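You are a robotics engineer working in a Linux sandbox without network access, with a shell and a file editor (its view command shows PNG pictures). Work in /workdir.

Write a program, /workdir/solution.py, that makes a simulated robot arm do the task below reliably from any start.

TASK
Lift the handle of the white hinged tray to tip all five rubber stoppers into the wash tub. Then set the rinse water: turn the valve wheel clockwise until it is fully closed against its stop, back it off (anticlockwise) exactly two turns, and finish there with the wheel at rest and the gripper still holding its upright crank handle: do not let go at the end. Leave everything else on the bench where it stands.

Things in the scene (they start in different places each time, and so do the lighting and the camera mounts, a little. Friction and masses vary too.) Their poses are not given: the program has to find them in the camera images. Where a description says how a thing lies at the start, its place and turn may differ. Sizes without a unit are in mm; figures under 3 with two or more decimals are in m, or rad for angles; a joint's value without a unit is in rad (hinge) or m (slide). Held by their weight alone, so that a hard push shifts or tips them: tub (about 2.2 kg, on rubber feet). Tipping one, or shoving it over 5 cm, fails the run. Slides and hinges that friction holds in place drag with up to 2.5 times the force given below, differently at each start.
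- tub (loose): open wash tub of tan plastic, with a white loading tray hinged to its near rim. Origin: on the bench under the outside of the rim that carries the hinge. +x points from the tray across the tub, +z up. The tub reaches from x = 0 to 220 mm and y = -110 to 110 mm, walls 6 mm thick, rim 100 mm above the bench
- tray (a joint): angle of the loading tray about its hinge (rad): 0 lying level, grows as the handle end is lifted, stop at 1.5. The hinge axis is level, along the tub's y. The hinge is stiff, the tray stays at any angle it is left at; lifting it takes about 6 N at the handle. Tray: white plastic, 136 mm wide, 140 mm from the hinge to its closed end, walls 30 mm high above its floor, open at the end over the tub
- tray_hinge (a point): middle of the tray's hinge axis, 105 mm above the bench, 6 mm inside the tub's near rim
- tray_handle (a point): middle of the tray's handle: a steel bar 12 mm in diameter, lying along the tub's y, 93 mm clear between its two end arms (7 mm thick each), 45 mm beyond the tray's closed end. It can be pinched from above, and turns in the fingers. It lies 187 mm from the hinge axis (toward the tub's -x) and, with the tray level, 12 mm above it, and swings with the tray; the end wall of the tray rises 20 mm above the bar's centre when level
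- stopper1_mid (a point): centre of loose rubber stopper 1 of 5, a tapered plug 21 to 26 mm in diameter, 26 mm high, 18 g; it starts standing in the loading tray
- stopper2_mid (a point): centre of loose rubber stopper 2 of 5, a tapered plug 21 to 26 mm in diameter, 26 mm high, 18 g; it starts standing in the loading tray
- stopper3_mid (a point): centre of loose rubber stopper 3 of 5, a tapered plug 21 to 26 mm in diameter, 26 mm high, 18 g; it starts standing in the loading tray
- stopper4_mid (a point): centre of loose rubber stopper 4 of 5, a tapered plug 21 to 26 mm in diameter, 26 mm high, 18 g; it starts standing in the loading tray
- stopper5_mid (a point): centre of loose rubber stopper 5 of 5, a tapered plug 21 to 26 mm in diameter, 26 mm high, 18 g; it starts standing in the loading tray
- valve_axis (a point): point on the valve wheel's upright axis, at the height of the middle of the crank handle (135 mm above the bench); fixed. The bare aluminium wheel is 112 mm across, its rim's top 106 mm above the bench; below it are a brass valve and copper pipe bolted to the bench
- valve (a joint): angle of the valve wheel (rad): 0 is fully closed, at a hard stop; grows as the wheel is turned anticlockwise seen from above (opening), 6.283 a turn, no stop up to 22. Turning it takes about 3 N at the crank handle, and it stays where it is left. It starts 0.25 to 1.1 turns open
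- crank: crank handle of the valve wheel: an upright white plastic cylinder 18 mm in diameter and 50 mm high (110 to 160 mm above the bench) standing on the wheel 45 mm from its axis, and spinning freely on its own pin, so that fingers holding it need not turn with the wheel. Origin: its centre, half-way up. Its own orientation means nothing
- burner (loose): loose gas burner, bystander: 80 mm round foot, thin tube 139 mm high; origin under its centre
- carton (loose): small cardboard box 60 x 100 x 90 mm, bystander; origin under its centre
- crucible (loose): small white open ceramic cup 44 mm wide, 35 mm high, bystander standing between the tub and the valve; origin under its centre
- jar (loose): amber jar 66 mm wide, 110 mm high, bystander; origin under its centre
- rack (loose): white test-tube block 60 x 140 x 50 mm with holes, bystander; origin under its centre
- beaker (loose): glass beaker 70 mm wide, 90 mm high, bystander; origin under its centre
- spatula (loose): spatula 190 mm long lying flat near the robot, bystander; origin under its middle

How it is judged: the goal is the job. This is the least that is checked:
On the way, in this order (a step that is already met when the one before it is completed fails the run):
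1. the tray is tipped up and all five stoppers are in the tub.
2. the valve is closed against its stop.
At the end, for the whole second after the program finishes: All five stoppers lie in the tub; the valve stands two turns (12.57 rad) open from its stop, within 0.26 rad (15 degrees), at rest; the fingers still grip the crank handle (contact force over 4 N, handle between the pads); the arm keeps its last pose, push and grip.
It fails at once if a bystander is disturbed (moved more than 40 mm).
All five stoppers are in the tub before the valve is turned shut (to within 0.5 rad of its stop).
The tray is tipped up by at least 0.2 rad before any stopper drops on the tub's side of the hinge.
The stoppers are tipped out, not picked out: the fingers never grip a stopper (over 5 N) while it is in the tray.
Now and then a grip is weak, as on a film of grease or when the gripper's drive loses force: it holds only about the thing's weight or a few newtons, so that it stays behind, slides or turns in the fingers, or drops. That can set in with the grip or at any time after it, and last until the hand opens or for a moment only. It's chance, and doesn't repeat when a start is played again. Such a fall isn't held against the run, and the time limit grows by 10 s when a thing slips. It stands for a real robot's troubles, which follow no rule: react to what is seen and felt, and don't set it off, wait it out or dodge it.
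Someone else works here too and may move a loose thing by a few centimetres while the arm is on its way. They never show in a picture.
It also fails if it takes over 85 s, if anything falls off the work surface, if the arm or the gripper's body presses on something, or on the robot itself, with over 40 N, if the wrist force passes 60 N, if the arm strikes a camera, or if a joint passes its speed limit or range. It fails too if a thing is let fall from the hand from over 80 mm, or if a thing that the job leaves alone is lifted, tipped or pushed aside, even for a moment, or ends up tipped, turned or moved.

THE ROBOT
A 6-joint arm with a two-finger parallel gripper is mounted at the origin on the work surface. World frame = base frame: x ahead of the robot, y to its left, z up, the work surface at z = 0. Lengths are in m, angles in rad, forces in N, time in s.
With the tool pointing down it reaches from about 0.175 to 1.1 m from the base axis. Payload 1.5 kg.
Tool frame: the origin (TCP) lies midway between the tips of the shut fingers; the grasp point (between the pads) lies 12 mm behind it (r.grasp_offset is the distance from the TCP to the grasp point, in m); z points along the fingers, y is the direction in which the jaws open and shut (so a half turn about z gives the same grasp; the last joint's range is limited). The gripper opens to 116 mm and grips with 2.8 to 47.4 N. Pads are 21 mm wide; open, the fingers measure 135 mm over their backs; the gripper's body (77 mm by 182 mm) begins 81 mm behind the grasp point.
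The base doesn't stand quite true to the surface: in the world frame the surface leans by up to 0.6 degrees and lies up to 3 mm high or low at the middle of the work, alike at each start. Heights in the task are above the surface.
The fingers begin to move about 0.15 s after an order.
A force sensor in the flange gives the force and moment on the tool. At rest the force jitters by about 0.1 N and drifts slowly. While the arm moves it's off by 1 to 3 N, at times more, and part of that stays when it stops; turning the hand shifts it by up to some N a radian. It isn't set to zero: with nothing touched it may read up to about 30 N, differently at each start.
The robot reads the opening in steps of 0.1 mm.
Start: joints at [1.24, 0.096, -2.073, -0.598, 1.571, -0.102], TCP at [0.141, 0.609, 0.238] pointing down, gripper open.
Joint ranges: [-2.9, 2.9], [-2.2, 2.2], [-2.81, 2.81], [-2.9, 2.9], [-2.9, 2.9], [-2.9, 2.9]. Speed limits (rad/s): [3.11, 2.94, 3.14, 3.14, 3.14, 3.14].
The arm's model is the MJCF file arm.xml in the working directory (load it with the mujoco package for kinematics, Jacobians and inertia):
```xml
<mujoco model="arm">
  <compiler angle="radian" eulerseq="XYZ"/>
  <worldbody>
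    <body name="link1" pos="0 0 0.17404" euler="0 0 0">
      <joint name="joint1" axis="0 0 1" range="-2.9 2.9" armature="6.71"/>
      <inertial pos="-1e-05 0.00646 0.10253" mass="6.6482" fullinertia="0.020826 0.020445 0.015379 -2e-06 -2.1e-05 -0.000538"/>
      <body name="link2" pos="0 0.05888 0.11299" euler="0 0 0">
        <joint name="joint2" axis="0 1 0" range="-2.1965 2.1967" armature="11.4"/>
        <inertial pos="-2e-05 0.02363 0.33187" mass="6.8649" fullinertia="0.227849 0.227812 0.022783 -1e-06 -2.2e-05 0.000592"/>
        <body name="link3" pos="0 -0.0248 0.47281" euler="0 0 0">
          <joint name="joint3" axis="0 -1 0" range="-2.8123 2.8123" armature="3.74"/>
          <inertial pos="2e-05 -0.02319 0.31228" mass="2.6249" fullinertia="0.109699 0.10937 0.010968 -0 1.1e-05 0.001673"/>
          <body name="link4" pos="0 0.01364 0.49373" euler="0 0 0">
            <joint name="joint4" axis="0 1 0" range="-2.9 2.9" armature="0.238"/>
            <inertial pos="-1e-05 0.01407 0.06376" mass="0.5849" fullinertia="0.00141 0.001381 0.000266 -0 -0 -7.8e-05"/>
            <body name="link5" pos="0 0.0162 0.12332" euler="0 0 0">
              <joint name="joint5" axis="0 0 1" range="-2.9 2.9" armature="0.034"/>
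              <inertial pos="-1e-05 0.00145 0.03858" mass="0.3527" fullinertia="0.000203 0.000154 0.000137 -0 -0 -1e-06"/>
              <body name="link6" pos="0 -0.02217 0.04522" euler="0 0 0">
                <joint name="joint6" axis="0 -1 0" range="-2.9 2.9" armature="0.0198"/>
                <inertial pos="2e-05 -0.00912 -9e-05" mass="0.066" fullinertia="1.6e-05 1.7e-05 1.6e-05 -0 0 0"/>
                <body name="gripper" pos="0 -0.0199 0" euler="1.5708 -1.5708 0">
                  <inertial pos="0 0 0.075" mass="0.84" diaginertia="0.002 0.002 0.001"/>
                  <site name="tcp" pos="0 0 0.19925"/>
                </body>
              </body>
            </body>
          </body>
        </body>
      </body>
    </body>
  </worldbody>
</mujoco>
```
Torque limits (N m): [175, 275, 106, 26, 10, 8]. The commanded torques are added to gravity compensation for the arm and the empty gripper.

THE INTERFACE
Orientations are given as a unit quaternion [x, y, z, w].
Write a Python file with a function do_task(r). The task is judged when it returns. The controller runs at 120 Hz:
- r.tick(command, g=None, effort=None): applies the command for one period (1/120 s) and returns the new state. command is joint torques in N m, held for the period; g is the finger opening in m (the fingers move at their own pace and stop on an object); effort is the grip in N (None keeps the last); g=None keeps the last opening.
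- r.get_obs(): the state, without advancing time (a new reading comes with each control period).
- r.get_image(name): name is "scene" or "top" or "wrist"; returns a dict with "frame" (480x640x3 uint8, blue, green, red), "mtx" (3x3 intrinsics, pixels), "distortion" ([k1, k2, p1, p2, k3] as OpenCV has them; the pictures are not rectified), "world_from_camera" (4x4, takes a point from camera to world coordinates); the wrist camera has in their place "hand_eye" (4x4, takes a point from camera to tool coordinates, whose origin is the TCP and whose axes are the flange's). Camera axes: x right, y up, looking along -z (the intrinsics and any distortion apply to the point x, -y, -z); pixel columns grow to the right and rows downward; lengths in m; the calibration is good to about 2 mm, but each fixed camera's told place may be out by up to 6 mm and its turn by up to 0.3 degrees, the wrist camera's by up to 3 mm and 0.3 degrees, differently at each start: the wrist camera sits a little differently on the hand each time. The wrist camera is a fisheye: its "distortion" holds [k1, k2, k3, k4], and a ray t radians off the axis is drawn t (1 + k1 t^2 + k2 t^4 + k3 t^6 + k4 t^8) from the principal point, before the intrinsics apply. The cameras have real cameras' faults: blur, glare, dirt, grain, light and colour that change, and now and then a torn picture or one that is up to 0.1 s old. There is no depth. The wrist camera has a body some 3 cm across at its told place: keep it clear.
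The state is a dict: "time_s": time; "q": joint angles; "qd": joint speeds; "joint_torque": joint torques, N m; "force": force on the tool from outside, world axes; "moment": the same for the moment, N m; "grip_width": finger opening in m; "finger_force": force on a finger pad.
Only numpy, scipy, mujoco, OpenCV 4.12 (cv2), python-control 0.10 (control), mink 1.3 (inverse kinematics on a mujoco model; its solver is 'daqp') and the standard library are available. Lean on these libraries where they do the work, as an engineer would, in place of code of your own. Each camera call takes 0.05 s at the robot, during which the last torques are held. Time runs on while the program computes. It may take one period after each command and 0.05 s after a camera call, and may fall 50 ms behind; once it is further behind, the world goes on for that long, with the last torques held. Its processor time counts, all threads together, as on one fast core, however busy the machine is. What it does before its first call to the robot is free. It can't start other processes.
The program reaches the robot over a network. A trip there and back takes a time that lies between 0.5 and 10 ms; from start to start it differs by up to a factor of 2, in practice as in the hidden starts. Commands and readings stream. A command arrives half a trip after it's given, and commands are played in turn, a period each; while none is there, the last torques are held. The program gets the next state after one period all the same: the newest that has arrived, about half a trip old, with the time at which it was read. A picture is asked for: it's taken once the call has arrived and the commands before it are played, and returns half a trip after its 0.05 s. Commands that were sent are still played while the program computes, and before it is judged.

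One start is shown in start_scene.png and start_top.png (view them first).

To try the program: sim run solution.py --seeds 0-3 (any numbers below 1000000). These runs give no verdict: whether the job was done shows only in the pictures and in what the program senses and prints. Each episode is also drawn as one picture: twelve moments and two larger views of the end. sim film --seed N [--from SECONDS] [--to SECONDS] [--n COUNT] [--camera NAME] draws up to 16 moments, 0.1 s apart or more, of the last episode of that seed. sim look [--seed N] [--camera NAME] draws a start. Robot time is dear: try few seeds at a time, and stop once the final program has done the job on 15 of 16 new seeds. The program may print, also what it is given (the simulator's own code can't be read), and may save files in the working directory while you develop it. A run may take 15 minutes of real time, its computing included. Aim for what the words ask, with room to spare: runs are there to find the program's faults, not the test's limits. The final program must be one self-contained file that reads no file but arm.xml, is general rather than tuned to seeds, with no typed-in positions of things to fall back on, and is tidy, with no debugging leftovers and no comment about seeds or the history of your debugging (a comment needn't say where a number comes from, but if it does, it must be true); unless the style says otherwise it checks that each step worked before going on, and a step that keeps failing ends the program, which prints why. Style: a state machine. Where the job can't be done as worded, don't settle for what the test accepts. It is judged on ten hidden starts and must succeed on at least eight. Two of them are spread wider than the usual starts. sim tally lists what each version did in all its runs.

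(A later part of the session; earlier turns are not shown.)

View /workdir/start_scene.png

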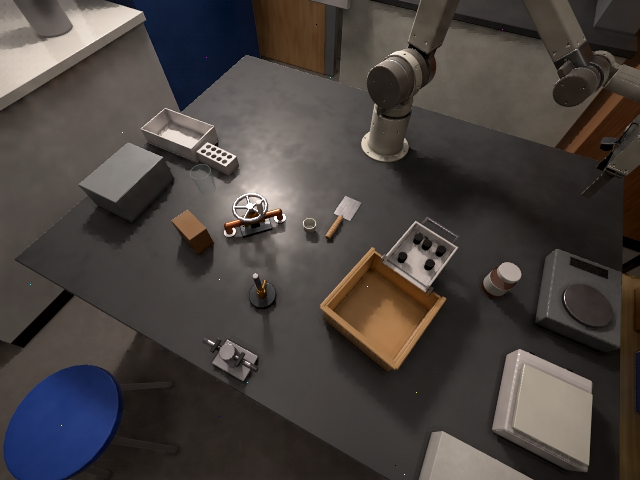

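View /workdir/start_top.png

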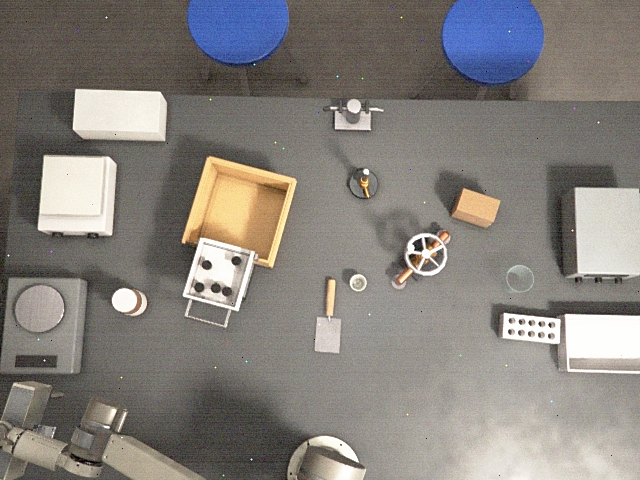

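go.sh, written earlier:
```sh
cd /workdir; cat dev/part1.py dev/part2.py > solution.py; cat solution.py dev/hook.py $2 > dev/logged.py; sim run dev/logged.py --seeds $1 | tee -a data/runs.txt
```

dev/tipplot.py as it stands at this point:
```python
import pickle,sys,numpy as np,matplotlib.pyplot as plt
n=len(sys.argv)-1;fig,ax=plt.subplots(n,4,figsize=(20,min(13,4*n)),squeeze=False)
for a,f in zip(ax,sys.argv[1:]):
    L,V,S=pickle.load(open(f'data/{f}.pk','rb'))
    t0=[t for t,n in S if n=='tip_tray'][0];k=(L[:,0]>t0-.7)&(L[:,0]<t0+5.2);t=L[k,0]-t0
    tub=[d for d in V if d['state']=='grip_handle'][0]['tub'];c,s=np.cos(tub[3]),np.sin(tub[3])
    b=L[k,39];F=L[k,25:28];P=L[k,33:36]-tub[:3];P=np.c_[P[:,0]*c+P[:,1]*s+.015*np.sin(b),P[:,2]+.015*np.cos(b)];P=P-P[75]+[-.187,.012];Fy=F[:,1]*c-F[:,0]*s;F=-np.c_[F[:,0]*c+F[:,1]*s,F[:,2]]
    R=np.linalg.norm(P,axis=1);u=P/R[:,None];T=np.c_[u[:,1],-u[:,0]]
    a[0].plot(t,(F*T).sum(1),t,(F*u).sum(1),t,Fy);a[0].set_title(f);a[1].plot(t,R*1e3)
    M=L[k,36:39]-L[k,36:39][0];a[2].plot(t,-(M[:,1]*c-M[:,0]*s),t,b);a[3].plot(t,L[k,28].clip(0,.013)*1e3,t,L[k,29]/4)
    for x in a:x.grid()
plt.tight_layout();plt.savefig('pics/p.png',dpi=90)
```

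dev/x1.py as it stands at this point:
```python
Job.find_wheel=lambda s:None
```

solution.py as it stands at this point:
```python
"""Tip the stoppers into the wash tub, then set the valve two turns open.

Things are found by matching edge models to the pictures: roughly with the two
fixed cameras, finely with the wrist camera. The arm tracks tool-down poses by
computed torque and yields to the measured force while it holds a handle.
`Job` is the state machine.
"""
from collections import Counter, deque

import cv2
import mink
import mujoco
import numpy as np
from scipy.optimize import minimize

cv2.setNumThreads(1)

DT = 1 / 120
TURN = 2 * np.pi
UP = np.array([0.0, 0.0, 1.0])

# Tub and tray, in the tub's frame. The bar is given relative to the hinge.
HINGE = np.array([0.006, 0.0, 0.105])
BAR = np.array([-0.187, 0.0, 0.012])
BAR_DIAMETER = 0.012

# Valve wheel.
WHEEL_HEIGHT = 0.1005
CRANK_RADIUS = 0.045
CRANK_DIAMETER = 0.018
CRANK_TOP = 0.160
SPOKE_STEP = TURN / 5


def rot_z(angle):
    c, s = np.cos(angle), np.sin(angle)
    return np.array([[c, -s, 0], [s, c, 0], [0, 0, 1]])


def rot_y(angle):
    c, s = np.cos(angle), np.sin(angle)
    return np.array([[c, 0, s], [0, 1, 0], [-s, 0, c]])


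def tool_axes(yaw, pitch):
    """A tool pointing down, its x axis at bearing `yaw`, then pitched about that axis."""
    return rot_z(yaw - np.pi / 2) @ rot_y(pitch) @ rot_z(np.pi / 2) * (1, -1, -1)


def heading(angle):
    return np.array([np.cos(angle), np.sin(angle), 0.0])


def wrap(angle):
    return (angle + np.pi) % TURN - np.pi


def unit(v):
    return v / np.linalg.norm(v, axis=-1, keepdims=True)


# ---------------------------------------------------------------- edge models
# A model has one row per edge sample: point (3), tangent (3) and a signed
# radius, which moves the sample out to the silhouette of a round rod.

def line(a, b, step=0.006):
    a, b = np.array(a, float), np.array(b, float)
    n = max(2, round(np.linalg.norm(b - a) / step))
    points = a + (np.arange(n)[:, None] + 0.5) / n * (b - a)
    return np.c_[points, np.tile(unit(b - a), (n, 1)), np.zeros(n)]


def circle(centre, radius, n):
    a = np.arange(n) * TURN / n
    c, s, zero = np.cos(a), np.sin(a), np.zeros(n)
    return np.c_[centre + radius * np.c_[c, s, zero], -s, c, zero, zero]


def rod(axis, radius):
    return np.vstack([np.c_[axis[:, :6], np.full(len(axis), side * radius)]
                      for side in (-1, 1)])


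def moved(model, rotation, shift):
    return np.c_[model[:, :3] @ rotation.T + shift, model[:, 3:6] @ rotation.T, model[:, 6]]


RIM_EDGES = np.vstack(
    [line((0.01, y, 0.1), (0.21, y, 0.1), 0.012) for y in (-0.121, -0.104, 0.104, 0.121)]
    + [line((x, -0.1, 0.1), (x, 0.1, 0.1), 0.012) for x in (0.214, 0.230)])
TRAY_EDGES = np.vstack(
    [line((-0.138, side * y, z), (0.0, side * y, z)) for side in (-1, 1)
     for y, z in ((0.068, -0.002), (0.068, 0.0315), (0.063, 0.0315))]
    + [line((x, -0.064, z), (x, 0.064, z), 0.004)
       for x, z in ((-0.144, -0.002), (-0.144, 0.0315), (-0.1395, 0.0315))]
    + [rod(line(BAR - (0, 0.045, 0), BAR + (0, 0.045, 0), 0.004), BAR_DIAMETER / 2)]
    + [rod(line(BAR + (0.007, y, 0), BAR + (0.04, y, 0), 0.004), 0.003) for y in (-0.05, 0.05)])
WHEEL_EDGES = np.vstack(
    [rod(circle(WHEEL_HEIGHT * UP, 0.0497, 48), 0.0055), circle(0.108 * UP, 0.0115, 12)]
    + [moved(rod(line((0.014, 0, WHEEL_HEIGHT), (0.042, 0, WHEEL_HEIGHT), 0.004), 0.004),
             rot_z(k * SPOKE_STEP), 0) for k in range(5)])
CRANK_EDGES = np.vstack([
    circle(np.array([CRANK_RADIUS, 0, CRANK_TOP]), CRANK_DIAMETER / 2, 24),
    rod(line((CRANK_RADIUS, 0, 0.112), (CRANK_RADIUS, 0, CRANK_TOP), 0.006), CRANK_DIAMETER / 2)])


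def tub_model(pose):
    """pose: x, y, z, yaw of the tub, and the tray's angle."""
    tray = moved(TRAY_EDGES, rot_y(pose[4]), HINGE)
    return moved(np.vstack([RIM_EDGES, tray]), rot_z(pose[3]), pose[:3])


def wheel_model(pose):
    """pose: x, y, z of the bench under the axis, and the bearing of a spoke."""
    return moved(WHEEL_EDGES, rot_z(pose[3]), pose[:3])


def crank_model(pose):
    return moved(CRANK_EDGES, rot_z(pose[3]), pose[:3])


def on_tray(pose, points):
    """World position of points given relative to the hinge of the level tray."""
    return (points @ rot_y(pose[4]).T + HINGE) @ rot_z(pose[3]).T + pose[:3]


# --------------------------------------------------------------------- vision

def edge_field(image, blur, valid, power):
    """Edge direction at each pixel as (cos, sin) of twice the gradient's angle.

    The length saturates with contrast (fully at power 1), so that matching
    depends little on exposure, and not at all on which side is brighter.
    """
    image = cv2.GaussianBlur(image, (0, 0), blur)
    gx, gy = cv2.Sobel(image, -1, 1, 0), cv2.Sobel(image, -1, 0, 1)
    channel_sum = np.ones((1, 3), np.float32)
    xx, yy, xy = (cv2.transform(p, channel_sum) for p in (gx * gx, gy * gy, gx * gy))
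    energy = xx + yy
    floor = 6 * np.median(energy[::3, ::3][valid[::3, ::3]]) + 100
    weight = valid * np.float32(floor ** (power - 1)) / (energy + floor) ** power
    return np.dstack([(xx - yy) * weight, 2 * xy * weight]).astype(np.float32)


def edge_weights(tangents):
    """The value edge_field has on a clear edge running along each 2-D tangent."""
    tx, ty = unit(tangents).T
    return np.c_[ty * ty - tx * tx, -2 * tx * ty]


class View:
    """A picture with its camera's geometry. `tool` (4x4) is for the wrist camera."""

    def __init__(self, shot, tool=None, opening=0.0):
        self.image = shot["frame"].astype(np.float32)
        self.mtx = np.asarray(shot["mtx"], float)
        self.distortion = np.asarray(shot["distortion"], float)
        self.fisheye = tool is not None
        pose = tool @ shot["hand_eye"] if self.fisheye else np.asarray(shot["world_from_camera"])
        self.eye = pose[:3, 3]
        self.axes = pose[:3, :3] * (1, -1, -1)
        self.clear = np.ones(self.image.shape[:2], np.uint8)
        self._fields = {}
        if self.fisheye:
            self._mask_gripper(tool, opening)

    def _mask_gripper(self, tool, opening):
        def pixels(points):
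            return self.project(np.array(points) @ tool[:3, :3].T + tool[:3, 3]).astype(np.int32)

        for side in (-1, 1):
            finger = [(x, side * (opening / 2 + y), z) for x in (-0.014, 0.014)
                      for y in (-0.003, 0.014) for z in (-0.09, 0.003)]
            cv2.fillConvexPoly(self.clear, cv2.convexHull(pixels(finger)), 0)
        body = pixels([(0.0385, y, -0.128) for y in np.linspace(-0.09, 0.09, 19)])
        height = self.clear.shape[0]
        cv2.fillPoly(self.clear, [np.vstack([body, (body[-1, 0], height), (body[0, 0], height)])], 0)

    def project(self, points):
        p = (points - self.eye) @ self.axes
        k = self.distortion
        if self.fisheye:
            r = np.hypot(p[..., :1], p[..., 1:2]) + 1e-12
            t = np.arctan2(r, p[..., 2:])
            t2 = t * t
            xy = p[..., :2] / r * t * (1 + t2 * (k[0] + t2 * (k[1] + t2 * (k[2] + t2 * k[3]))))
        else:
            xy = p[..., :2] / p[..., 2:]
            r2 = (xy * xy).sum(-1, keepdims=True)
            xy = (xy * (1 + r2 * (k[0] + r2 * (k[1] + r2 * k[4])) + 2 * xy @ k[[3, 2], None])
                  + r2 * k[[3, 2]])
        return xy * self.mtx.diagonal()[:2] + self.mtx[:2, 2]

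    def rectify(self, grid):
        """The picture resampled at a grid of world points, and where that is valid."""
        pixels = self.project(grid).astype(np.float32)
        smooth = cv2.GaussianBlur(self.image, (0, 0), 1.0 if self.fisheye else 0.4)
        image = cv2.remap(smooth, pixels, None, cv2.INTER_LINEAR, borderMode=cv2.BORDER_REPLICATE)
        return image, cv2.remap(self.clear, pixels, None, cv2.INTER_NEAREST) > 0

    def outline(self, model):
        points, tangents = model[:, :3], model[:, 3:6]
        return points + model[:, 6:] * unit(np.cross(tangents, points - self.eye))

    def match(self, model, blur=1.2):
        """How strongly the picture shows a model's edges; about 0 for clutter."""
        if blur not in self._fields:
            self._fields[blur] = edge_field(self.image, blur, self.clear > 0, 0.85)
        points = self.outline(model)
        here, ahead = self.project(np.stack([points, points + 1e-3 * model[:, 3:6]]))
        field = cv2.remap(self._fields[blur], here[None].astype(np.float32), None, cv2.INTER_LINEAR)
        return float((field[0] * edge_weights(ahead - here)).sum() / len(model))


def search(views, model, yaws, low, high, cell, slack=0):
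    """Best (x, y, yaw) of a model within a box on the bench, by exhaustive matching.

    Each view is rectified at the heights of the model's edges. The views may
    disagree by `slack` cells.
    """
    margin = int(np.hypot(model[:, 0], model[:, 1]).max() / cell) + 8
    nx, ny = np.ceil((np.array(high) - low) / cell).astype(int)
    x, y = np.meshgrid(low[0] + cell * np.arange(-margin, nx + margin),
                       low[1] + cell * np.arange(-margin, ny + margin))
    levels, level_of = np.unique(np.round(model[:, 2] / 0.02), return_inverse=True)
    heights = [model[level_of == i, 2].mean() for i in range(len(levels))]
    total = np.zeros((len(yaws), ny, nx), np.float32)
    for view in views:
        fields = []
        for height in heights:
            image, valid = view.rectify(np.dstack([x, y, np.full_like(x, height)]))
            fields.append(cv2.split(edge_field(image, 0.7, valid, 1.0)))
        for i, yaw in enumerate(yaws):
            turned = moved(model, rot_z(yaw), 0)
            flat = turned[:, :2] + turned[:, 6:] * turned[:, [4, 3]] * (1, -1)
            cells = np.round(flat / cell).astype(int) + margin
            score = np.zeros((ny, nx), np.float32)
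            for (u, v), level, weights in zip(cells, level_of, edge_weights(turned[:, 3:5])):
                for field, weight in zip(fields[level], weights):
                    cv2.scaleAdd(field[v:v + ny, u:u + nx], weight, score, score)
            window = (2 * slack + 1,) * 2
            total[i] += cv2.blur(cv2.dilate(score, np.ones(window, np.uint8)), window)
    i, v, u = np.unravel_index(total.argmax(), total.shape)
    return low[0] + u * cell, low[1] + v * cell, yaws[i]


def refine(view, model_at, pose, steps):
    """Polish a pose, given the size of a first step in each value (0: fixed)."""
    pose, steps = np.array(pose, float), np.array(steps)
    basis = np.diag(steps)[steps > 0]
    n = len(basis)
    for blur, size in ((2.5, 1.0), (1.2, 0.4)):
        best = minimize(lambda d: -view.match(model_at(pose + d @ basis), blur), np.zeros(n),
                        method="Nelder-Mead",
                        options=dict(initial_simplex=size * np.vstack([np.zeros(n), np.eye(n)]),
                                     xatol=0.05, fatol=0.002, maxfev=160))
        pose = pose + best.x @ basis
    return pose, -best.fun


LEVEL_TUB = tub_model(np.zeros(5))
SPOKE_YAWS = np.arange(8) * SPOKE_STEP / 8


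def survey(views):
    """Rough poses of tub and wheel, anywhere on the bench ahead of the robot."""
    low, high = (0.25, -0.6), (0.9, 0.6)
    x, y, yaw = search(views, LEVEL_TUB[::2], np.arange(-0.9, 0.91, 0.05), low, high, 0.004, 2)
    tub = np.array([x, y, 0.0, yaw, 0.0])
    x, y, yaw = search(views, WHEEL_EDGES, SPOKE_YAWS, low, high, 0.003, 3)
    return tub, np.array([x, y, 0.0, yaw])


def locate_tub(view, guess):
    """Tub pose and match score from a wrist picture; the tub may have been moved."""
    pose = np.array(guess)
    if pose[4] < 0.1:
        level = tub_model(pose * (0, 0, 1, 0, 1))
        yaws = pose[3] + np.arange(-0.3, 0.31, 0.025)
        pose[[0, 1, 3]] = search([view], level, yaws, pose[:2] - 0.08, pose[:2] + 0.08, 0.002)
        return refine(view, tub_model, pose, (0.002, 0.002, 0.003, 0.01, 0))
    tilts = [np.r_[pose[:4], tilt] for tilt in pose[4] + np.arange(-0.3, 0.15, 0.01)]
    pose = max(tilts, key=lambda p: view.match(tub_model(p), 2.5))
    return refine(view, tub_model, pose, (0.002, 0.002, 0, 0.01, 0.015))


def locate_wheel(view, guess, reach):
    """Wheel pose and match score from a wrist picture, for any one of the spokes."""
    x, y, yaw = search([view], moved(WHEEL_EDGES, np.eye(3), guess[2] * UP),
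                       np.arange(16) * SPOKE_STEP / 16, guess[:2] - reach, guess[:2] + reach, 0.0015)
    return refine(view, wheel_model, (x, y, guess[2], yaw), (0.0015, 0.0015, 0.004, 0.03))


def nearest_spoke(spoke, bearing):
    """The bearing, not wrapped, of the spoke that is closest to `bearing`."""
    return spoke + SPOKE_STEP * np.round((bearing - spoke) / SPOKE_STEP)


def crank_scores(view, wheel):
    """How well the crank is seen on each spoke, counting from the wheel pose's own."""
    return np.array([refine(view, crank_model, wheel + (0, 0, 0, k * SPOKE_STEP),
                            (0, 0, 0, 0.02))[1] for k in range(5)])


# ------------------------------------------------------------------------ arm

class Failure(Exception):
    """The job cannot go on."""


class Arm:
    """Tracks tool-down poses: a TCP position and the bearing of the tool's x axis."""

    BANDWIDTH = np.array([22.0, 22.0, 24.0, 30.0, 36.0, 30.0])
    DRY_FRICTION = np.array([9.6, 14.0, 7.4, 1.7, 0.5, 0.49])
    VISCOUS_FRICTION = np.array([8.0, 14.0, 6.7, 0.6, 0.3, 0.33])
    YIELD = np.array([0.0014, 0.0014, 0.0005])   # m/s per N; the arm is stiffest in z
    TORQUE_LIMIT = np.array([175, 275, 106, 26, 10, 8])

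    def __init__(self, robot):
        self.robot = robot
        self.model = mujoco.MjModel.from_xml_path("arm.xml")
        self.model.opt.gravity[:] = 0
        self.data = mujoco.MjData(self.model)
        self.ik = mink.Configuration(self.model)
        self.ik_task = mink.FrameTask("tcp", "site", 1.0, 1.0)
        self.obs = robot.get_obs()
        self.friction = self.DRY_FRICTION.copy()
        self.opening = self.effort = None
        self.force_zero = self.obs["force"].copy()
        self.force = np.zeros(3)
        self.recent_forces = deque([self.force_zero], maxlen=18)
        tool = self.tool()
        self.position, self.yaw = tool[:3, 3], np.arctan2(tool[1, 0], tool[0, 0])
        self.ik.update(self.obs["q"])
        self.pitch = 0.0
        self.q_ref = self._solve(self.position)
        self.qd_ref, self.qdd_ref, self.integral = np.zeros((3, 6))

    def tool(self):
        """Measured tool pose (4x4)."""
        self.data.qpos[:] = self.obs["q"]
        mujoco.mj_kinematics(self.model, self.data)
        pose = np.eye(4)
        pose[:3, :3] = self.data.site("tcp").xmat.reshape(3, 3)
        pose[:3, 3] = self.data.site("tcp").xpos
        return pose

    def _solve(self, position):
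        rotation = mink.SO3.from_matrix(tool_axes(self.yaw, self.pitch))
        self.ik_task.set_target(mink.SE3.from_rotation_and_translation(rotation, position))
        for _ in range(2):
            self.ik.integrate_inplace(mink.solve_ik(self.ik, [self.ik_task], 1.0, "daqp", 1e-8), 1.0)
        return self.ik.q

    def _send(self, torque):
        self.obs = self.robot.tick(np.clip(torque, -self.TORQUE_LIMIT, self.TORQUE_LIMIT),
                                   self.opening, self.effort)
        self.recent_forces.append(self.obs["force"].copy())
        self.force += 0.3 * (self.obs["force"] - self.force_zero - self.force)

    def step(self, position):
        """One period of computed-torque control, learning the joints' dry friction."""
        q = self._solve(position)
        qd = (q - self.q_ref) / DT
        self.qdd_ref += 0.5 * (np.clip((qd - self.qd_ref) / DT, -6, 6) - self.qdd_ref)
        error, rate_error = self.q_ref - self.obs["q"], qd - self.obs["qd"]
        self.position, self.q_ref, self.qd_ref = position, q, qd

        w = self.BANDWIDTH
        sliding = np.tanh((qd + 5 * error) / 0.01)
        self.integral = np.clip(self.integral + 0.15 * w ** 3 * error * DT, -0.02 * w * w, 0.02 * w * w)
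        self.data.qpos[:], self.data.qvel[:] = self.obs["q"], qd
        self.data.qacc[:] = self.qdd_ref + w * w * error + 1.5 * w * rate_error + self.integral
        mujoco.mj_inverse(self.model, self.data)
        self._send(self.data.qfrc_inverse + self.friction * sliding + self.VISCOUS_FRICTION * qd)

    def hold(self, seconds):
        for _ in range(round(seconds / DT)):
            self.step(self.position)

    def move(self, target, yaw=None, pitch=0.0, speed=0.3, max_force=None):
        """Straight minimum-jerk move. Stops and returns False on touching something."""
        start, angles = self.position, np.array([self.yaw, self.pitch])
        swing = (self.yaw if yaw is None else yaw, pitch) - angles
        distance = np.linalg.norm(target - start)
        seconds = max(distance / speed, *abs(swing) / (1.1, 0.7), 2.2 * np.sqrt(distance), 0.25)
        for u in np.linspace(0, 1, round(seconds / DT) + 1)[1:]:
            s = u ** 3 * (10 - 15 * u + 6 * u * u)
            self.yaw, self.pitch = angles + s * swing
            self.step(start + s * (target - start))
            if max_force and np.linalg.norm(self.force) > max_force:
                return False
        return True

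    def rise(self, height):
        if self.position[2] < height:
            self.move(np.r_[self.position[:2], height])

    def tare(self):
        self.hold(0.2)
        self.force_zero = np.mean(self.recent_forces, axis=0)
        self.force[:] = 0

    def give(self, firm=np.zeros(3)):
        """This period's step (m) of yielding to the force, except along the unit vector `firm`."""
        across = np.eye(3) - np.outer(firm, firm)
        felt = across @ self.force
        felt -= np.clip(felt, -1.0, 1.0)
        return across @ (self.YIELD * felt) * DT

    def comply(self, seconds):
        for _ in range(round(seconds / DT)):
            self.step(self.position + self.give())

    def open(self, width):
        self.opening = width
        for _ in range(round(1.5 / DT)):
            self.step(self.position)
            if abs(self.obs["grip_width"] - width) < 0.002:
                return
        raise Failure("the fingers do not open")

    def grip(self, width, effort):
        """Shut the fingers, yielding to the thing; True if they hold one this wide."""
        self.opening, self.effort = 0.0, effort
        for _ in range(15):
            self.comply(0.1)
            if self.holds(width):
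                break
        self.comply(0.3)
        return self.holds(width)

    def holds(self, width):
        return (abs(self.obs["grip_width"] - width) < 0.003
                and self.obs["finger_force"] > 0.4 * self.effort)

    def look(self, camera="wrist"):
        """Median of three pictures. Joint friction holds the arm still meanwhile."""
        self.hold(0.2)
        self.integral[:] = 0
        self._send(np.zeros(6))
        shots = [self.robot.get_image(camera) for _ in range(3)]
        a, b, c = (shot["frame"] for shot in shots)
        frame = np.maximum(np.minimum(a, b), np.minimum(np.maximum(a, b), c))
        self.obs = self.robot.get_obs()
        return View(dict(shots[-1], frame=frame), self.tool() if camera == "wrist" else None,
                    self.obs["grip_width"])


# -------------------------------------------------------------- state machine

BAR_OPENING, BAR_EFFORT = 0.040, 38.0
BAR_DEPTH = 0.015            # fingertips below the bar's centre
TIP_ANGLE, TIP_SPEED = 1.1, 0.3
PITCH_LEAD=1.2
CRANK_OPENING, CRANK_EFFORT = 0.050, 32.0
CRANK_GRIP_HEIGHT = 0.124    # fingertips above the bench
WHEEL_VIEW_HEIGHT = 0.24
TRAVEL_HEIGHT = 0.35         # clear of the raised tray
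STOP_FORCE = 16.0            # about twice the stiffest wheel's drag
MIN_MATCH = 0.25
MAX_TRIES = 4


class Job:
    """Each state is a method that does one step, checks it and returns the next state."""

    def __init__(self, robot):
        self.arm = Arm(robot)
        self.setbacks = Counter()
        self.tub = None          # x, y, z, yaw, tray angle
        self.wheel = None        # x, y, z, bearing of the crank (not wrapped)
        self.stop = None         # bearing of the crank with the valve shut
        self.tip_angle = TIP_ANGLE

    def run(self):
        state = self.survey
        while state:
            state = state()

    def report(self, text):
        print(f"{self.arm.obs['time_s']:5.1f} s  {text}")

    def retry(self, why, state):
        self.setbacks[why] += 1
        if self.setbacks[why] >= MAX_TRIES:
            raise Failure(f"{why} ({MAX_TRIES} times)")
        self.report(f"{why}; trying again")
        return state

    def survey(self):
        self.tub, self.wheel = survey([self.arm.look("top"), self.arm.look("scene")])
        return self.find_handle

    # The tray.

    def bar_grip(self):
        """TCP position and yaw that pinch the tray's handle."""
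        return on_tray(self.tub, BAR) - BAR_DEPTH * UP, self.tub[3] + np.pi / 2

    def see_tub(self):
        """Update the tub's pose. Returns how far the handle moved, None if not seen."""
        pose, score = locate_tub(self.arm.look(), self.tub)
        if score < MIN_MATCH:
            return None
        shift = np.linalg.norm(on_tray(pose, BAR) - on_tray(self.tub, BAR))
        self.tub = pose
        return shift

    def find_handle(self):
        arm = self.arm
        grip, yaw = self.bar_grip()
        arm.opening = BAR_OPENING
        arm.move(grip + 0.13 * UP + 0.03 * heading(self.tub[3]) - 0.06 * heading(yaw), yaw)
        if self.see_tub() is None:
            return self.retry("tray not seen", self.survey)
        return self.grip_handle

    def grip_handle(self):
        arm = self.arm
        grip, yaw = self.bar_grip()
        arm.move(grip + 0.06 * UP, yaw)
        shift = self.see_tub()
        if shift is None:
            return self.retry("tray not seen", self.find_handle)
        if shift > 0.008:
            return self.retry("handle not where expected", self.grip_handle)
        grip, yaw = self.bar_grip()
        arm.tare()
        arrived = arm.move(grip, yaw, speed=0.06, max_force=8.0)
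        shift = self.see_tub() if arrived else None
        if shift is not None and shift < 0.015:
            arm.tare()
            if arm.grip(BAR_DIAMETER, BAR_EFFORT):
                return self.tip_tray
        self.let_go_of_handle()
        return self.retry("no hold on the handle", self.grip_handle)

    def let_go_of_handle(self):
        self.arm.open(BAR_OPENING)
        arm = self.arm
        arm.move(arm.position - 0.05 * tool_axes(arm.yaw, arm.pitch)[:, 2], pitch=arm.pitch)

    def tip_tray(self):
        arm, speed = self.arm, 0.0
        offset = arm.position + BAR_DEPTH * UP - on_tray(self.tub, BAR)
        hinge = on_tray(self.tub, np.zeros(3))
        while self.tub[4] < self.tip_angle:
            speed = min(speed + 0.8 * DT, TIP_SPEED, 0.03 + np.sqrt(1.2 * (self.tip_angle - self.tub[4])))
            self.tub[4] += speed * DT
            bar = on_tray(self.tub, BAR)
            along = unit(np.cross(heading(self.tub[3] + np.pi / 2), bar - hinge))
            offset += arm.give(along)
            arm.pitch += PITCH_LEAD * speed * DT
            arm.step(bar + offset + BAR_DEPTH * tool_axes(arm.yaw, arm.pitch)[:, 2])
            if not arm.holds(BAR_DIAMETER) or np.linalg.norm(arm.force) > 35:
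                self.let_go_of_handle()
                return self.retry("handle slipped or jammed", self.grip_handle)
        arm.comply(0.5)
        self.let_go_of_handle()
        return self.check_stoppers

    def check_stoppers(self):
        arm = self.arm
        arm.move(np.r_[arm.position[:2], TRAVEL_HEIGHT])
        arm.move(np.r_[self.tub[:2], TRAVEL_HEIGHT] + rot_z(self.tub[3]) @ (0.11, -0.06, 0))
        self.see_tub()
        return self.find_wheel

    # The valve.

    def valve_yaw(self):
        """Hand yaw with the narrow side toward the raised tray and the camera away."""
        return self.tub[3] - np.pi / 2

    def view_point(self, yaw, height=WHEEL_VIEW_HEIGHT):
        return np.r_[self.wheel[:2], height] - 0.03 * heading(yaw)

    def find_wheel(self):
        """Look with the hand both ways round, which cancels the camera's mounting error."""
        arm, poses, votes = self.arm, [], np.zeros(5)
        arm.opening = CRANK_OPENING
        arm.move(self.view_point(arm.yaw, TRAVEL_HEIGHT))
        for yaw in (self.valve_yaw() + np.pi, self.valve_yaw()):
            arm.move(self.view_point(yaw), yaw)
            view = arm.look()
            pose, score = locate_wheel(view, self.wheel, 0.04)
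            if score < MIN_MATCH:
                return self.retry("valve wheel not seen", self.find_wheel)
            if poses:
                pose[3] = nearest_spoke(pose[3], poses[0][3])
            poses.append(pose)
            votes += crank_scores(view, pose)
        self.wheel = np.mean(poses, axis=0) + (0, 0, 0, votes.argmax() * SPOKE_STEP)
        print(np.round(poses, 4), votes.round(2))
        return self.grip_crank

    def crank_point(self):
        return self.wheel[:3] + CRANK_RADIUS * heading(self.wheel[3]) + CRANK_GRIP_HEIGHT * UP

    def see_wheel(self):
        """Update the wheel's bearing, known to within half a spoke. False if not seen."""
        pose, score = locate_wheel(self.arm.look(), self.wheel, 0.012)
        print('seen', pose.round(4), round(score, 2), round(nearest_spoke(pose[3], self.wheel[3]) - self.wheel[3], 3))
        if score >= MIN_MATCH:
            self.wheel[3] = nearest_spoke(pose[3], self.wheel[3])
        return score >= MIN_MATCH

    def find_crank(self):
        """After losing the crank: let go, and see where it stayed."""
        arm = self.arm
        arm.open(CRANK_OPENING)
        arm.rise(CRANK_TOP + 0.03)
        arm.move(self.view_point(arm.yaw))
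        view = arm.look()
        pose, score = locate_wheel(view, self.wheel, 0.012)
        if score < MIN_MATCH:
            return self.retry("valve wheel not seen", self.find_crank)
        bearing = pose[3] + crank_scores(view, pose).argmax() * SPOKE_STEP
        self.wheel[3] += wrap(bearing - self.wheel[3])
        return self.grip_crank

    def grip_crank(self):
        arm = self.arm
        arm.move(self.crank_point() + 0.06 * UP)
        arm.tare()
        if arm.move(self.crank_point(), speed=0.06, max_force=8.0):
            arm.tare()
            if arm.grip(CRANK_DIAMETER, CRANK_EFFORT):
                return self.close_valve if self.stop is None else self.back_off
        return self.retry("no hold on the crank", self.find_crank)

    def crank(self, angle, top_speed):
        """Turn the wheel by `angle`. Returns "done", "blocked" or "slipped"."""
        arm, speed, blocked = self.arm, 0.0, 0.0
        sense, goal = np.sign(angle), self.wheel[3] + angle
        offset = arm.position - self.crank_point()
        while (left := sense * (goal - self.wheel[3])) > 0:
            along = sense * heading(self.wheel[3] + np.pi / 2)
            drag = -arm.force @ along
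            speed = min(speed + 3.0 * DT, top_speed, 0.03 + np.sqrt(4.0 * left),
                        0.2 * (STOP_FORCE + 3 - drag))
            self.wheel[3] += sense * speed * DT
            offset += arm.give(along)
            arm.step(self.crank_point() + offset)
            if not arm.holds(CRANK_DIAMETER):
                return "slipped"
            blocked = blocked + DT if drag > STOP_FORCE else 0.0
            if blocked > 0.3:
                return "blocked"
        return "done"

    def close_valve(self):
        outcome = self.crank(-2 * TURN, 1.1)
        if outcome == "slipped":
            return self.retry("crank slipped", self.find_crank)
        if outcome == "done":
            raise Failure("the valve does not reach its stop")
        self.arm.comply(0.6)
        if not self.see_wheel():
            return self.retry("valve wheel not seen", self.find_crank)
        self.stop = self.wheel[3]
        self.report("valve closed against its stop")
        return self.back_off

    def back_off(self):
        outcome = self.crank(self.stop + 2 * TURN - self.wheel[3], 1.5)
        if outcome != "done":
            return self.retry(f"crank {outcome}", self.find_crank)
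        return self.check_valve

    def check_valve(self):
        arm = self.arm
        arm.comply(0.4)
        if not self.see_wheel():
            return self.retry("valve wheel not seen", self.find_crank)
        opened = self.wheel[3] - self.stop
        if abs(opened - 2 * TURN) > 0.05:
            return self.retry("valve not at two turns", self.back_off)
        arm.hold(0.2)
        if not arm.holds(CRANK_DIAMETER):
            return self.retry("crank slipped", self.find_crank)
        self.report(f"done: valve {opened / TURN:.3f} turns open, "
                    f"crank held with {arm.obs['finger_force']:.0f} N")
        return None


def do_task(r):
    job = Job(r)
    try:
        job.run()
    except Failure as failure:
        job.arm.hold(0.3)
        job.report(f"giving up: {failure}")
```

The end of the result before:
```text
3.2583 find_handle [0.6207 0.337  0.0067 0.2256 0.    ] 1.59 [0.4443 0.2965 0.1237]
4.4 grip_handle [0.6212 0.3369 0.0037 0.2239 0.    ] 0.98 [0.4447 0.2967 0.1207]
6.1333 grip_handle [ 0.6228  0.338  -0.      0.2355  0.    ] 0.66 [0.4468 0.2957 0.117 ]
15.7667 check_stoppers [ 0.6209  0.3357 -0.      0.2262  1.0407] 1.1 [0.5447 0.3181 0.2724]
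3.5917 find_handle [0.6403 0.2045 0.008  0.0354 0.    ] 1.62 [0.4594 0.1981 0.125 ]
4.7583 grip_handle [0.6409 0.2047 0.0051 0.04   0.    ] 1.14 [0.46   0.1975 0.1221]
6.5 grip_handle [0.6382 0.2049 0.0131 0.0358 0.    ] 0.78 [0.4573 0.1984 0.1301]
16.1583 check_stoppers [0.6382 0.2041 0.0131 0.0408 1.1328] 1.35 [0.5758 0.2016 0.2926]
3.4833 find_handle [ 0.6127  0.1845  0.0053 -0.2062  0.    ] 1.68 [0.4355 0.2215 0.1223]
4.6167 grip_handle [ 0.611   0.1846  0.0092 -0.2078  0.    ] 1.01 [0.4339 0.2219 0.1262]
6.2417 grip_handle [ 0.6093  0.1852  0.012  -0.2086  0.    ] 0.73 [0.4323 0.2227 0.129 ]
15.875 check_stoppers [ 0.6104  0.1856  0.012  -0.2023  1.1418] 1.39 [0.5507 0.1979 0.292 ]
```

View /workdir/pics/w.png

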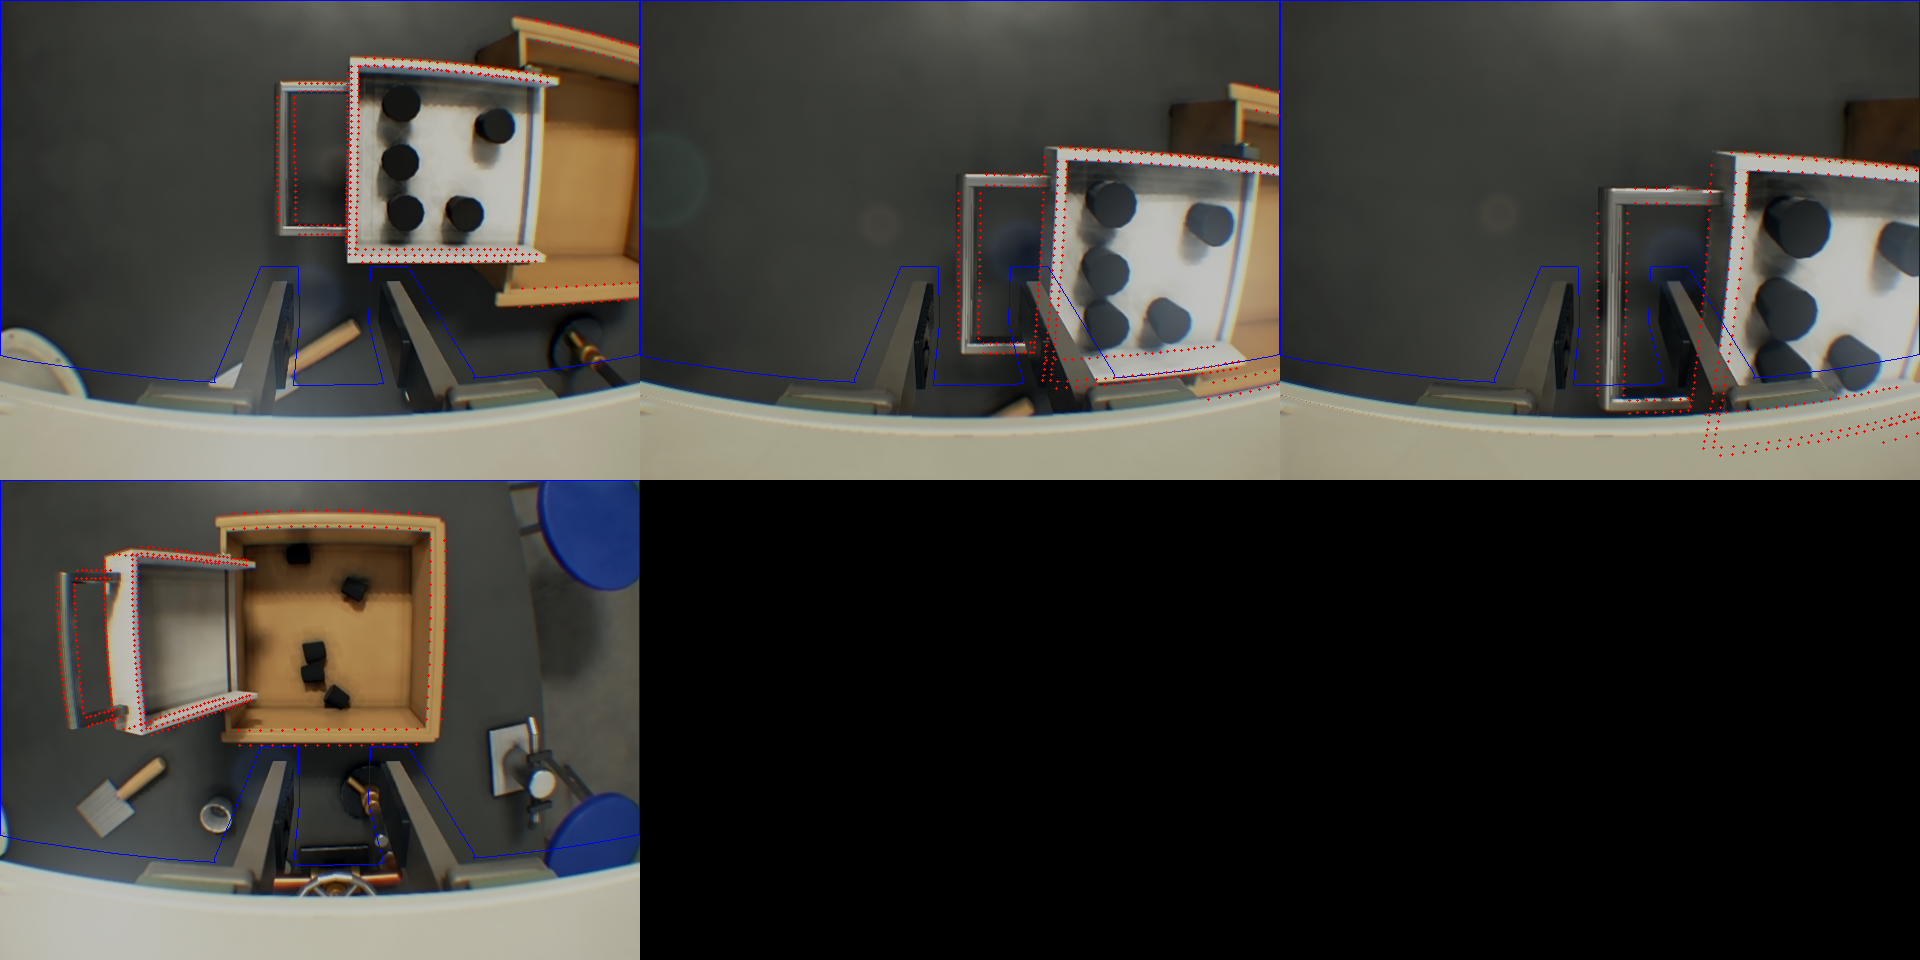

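```bash
cd /workdir; python - <<'E'
import pickle,numpy as np,mujoco
m=mujoco.MjModel.from_xml_path('arm.xml');d=mujoco.MjData(m)
for f in 'r93bf93c8 r48d32347 r7e7e3cc9'.split():
    L,V,S=pickle.load(open(f'data/{f}.pk','rb'));L=L[L[:,29]==0][::3];R=[]
    for l in L: d.qpos[:]=l[1:7];mujoco.mj_kinematics(m,d);R.append(d.site_xmat[0].reshape(3,3).copy())
    R=np.array(R);F=L[:,40:43];A=np.concatenate([R,np.tile(np.eye(3),(len(R),1,1))],2).reshape(-1,6)
    x=np.linalg.lstsq(A,F.ravel(),rcond=None)[0];print(x.round(2),(A@x-F.ravel()).std(),F.std(0))
    k=L[:,39]>1.2;b=R[150].T@F[140:160].mean(0);print(' tool-frame zero residual',(F[k]-R[k]@b).mean(0).round(1),'world zero',(F[k]-F[140:160].mean(0)).mean(0).round(1))
E
mkdir -p data/b; cp data/r48d32347.pk data/vA.pk
python - <<'E'
s=open('/workdir/dev/part2.py').read()
s=s.replace("arm.pitch += PITCH_LEAD * speed * DT","lift = self.tub[4] - start\n            arm.pitch = PITCH_LEAD * lift + PITCH_HEAD_START * np.tanh(lift / 0.1)")
s=s.replace("arm, speed = self.arm, 0.0\n        offset = arm.position + BAR","arm, speed, start = self.arm, 0.0, self.tub[4]\n        offset = arm.position + BAR")
s=s.replace("= 1.1, 0.3\nPITCH_LEAD=1.2","= 1.0, 0.25\nPITCH_LEAD, PITCH_HEAD_START = 1.2, 0.15")
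open('/workdir/dev/part2.py','w').write(s)
E
sh dev/go.sh 2 dev/x1.py; cp data/r48d32347.pk data/vB.pk
printf "Job.find_wheel=lambda s:None\nBAR_EFFORT=47.\nPITCH_LEAD, PITCH_HEAD_START = 1.4, 0.0\n" > dev/x2.py; sh dev/go.sh 2 dev/x2.py; cp data/r48d32347.pk data/vC.pk; python dev/tipplot.py vA vB vC
```

View /workdir/pics/p.png

```text
[-3.44  3.38 -3.49 -2.25  0.1  -5.29] 0.7114899864457357 [1.07924737 0.72345756 2.25796368]
 tool-frame zero residual [ 2.8  0.7 -6.1] world zero [ 0.7  0.2 -6.2]
[-12.2    1.92  -1.14   0.34  10.85  -7.18] 0.7103946880563917 [0.7313047  0.66781226 1.23496634]
 tool-frame zero residual [ 5.  -1.5 -6.9] world zero [-0.7 -0.3 -2.7]
[-0.32  1.25 -0.16  0.45  0.51  0.17] 0.7278927368249206 [0.85473061 0.64413591 0.87428941]
 tool-frame zero residual [-0.1  0.4  0.1] world zero [-0.4  0.4 -1.7]
seed 2: ran (17.53 s, 0.96 s of it while the program computed)
  peaks (forces smoothed over 0.04 s; joint_speed as a share of its limit): {'wrist_N': 14.67, 'joint_speed': 0.42}
  printed:
    LOG r48d32347 [(0.0, 'survey'), (0.7, 'find_handle'), (3.4, 'grip_handle'), (7.3, 'tip_tray'), (13.0, 'check_stoppers'), (16.2, '<lambda>')]
seed 2 drawn, picture: /workdir/pics/film_37_2.png
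1 run
seed 2: ran (17.59 s, 0.97 s of it while the program computed)
  peaks (forces smoothed over 0.04 s; joint_speed as a share of its limit): {'wrist_N': 11.47, 'joint_speed': 0.42}
  printed:
    LOG r48d32347 [(0.0, 'survey'), (0.7, 'find_handle'), (3.4, 'grip_handle'), (7.3, 'tip_tray'), (13.0, 'check_stoppers'), (16.2, '<lambda>')]
seed 2 drawn, picture: /workdir/pics/film_38_2.png
1 run
```

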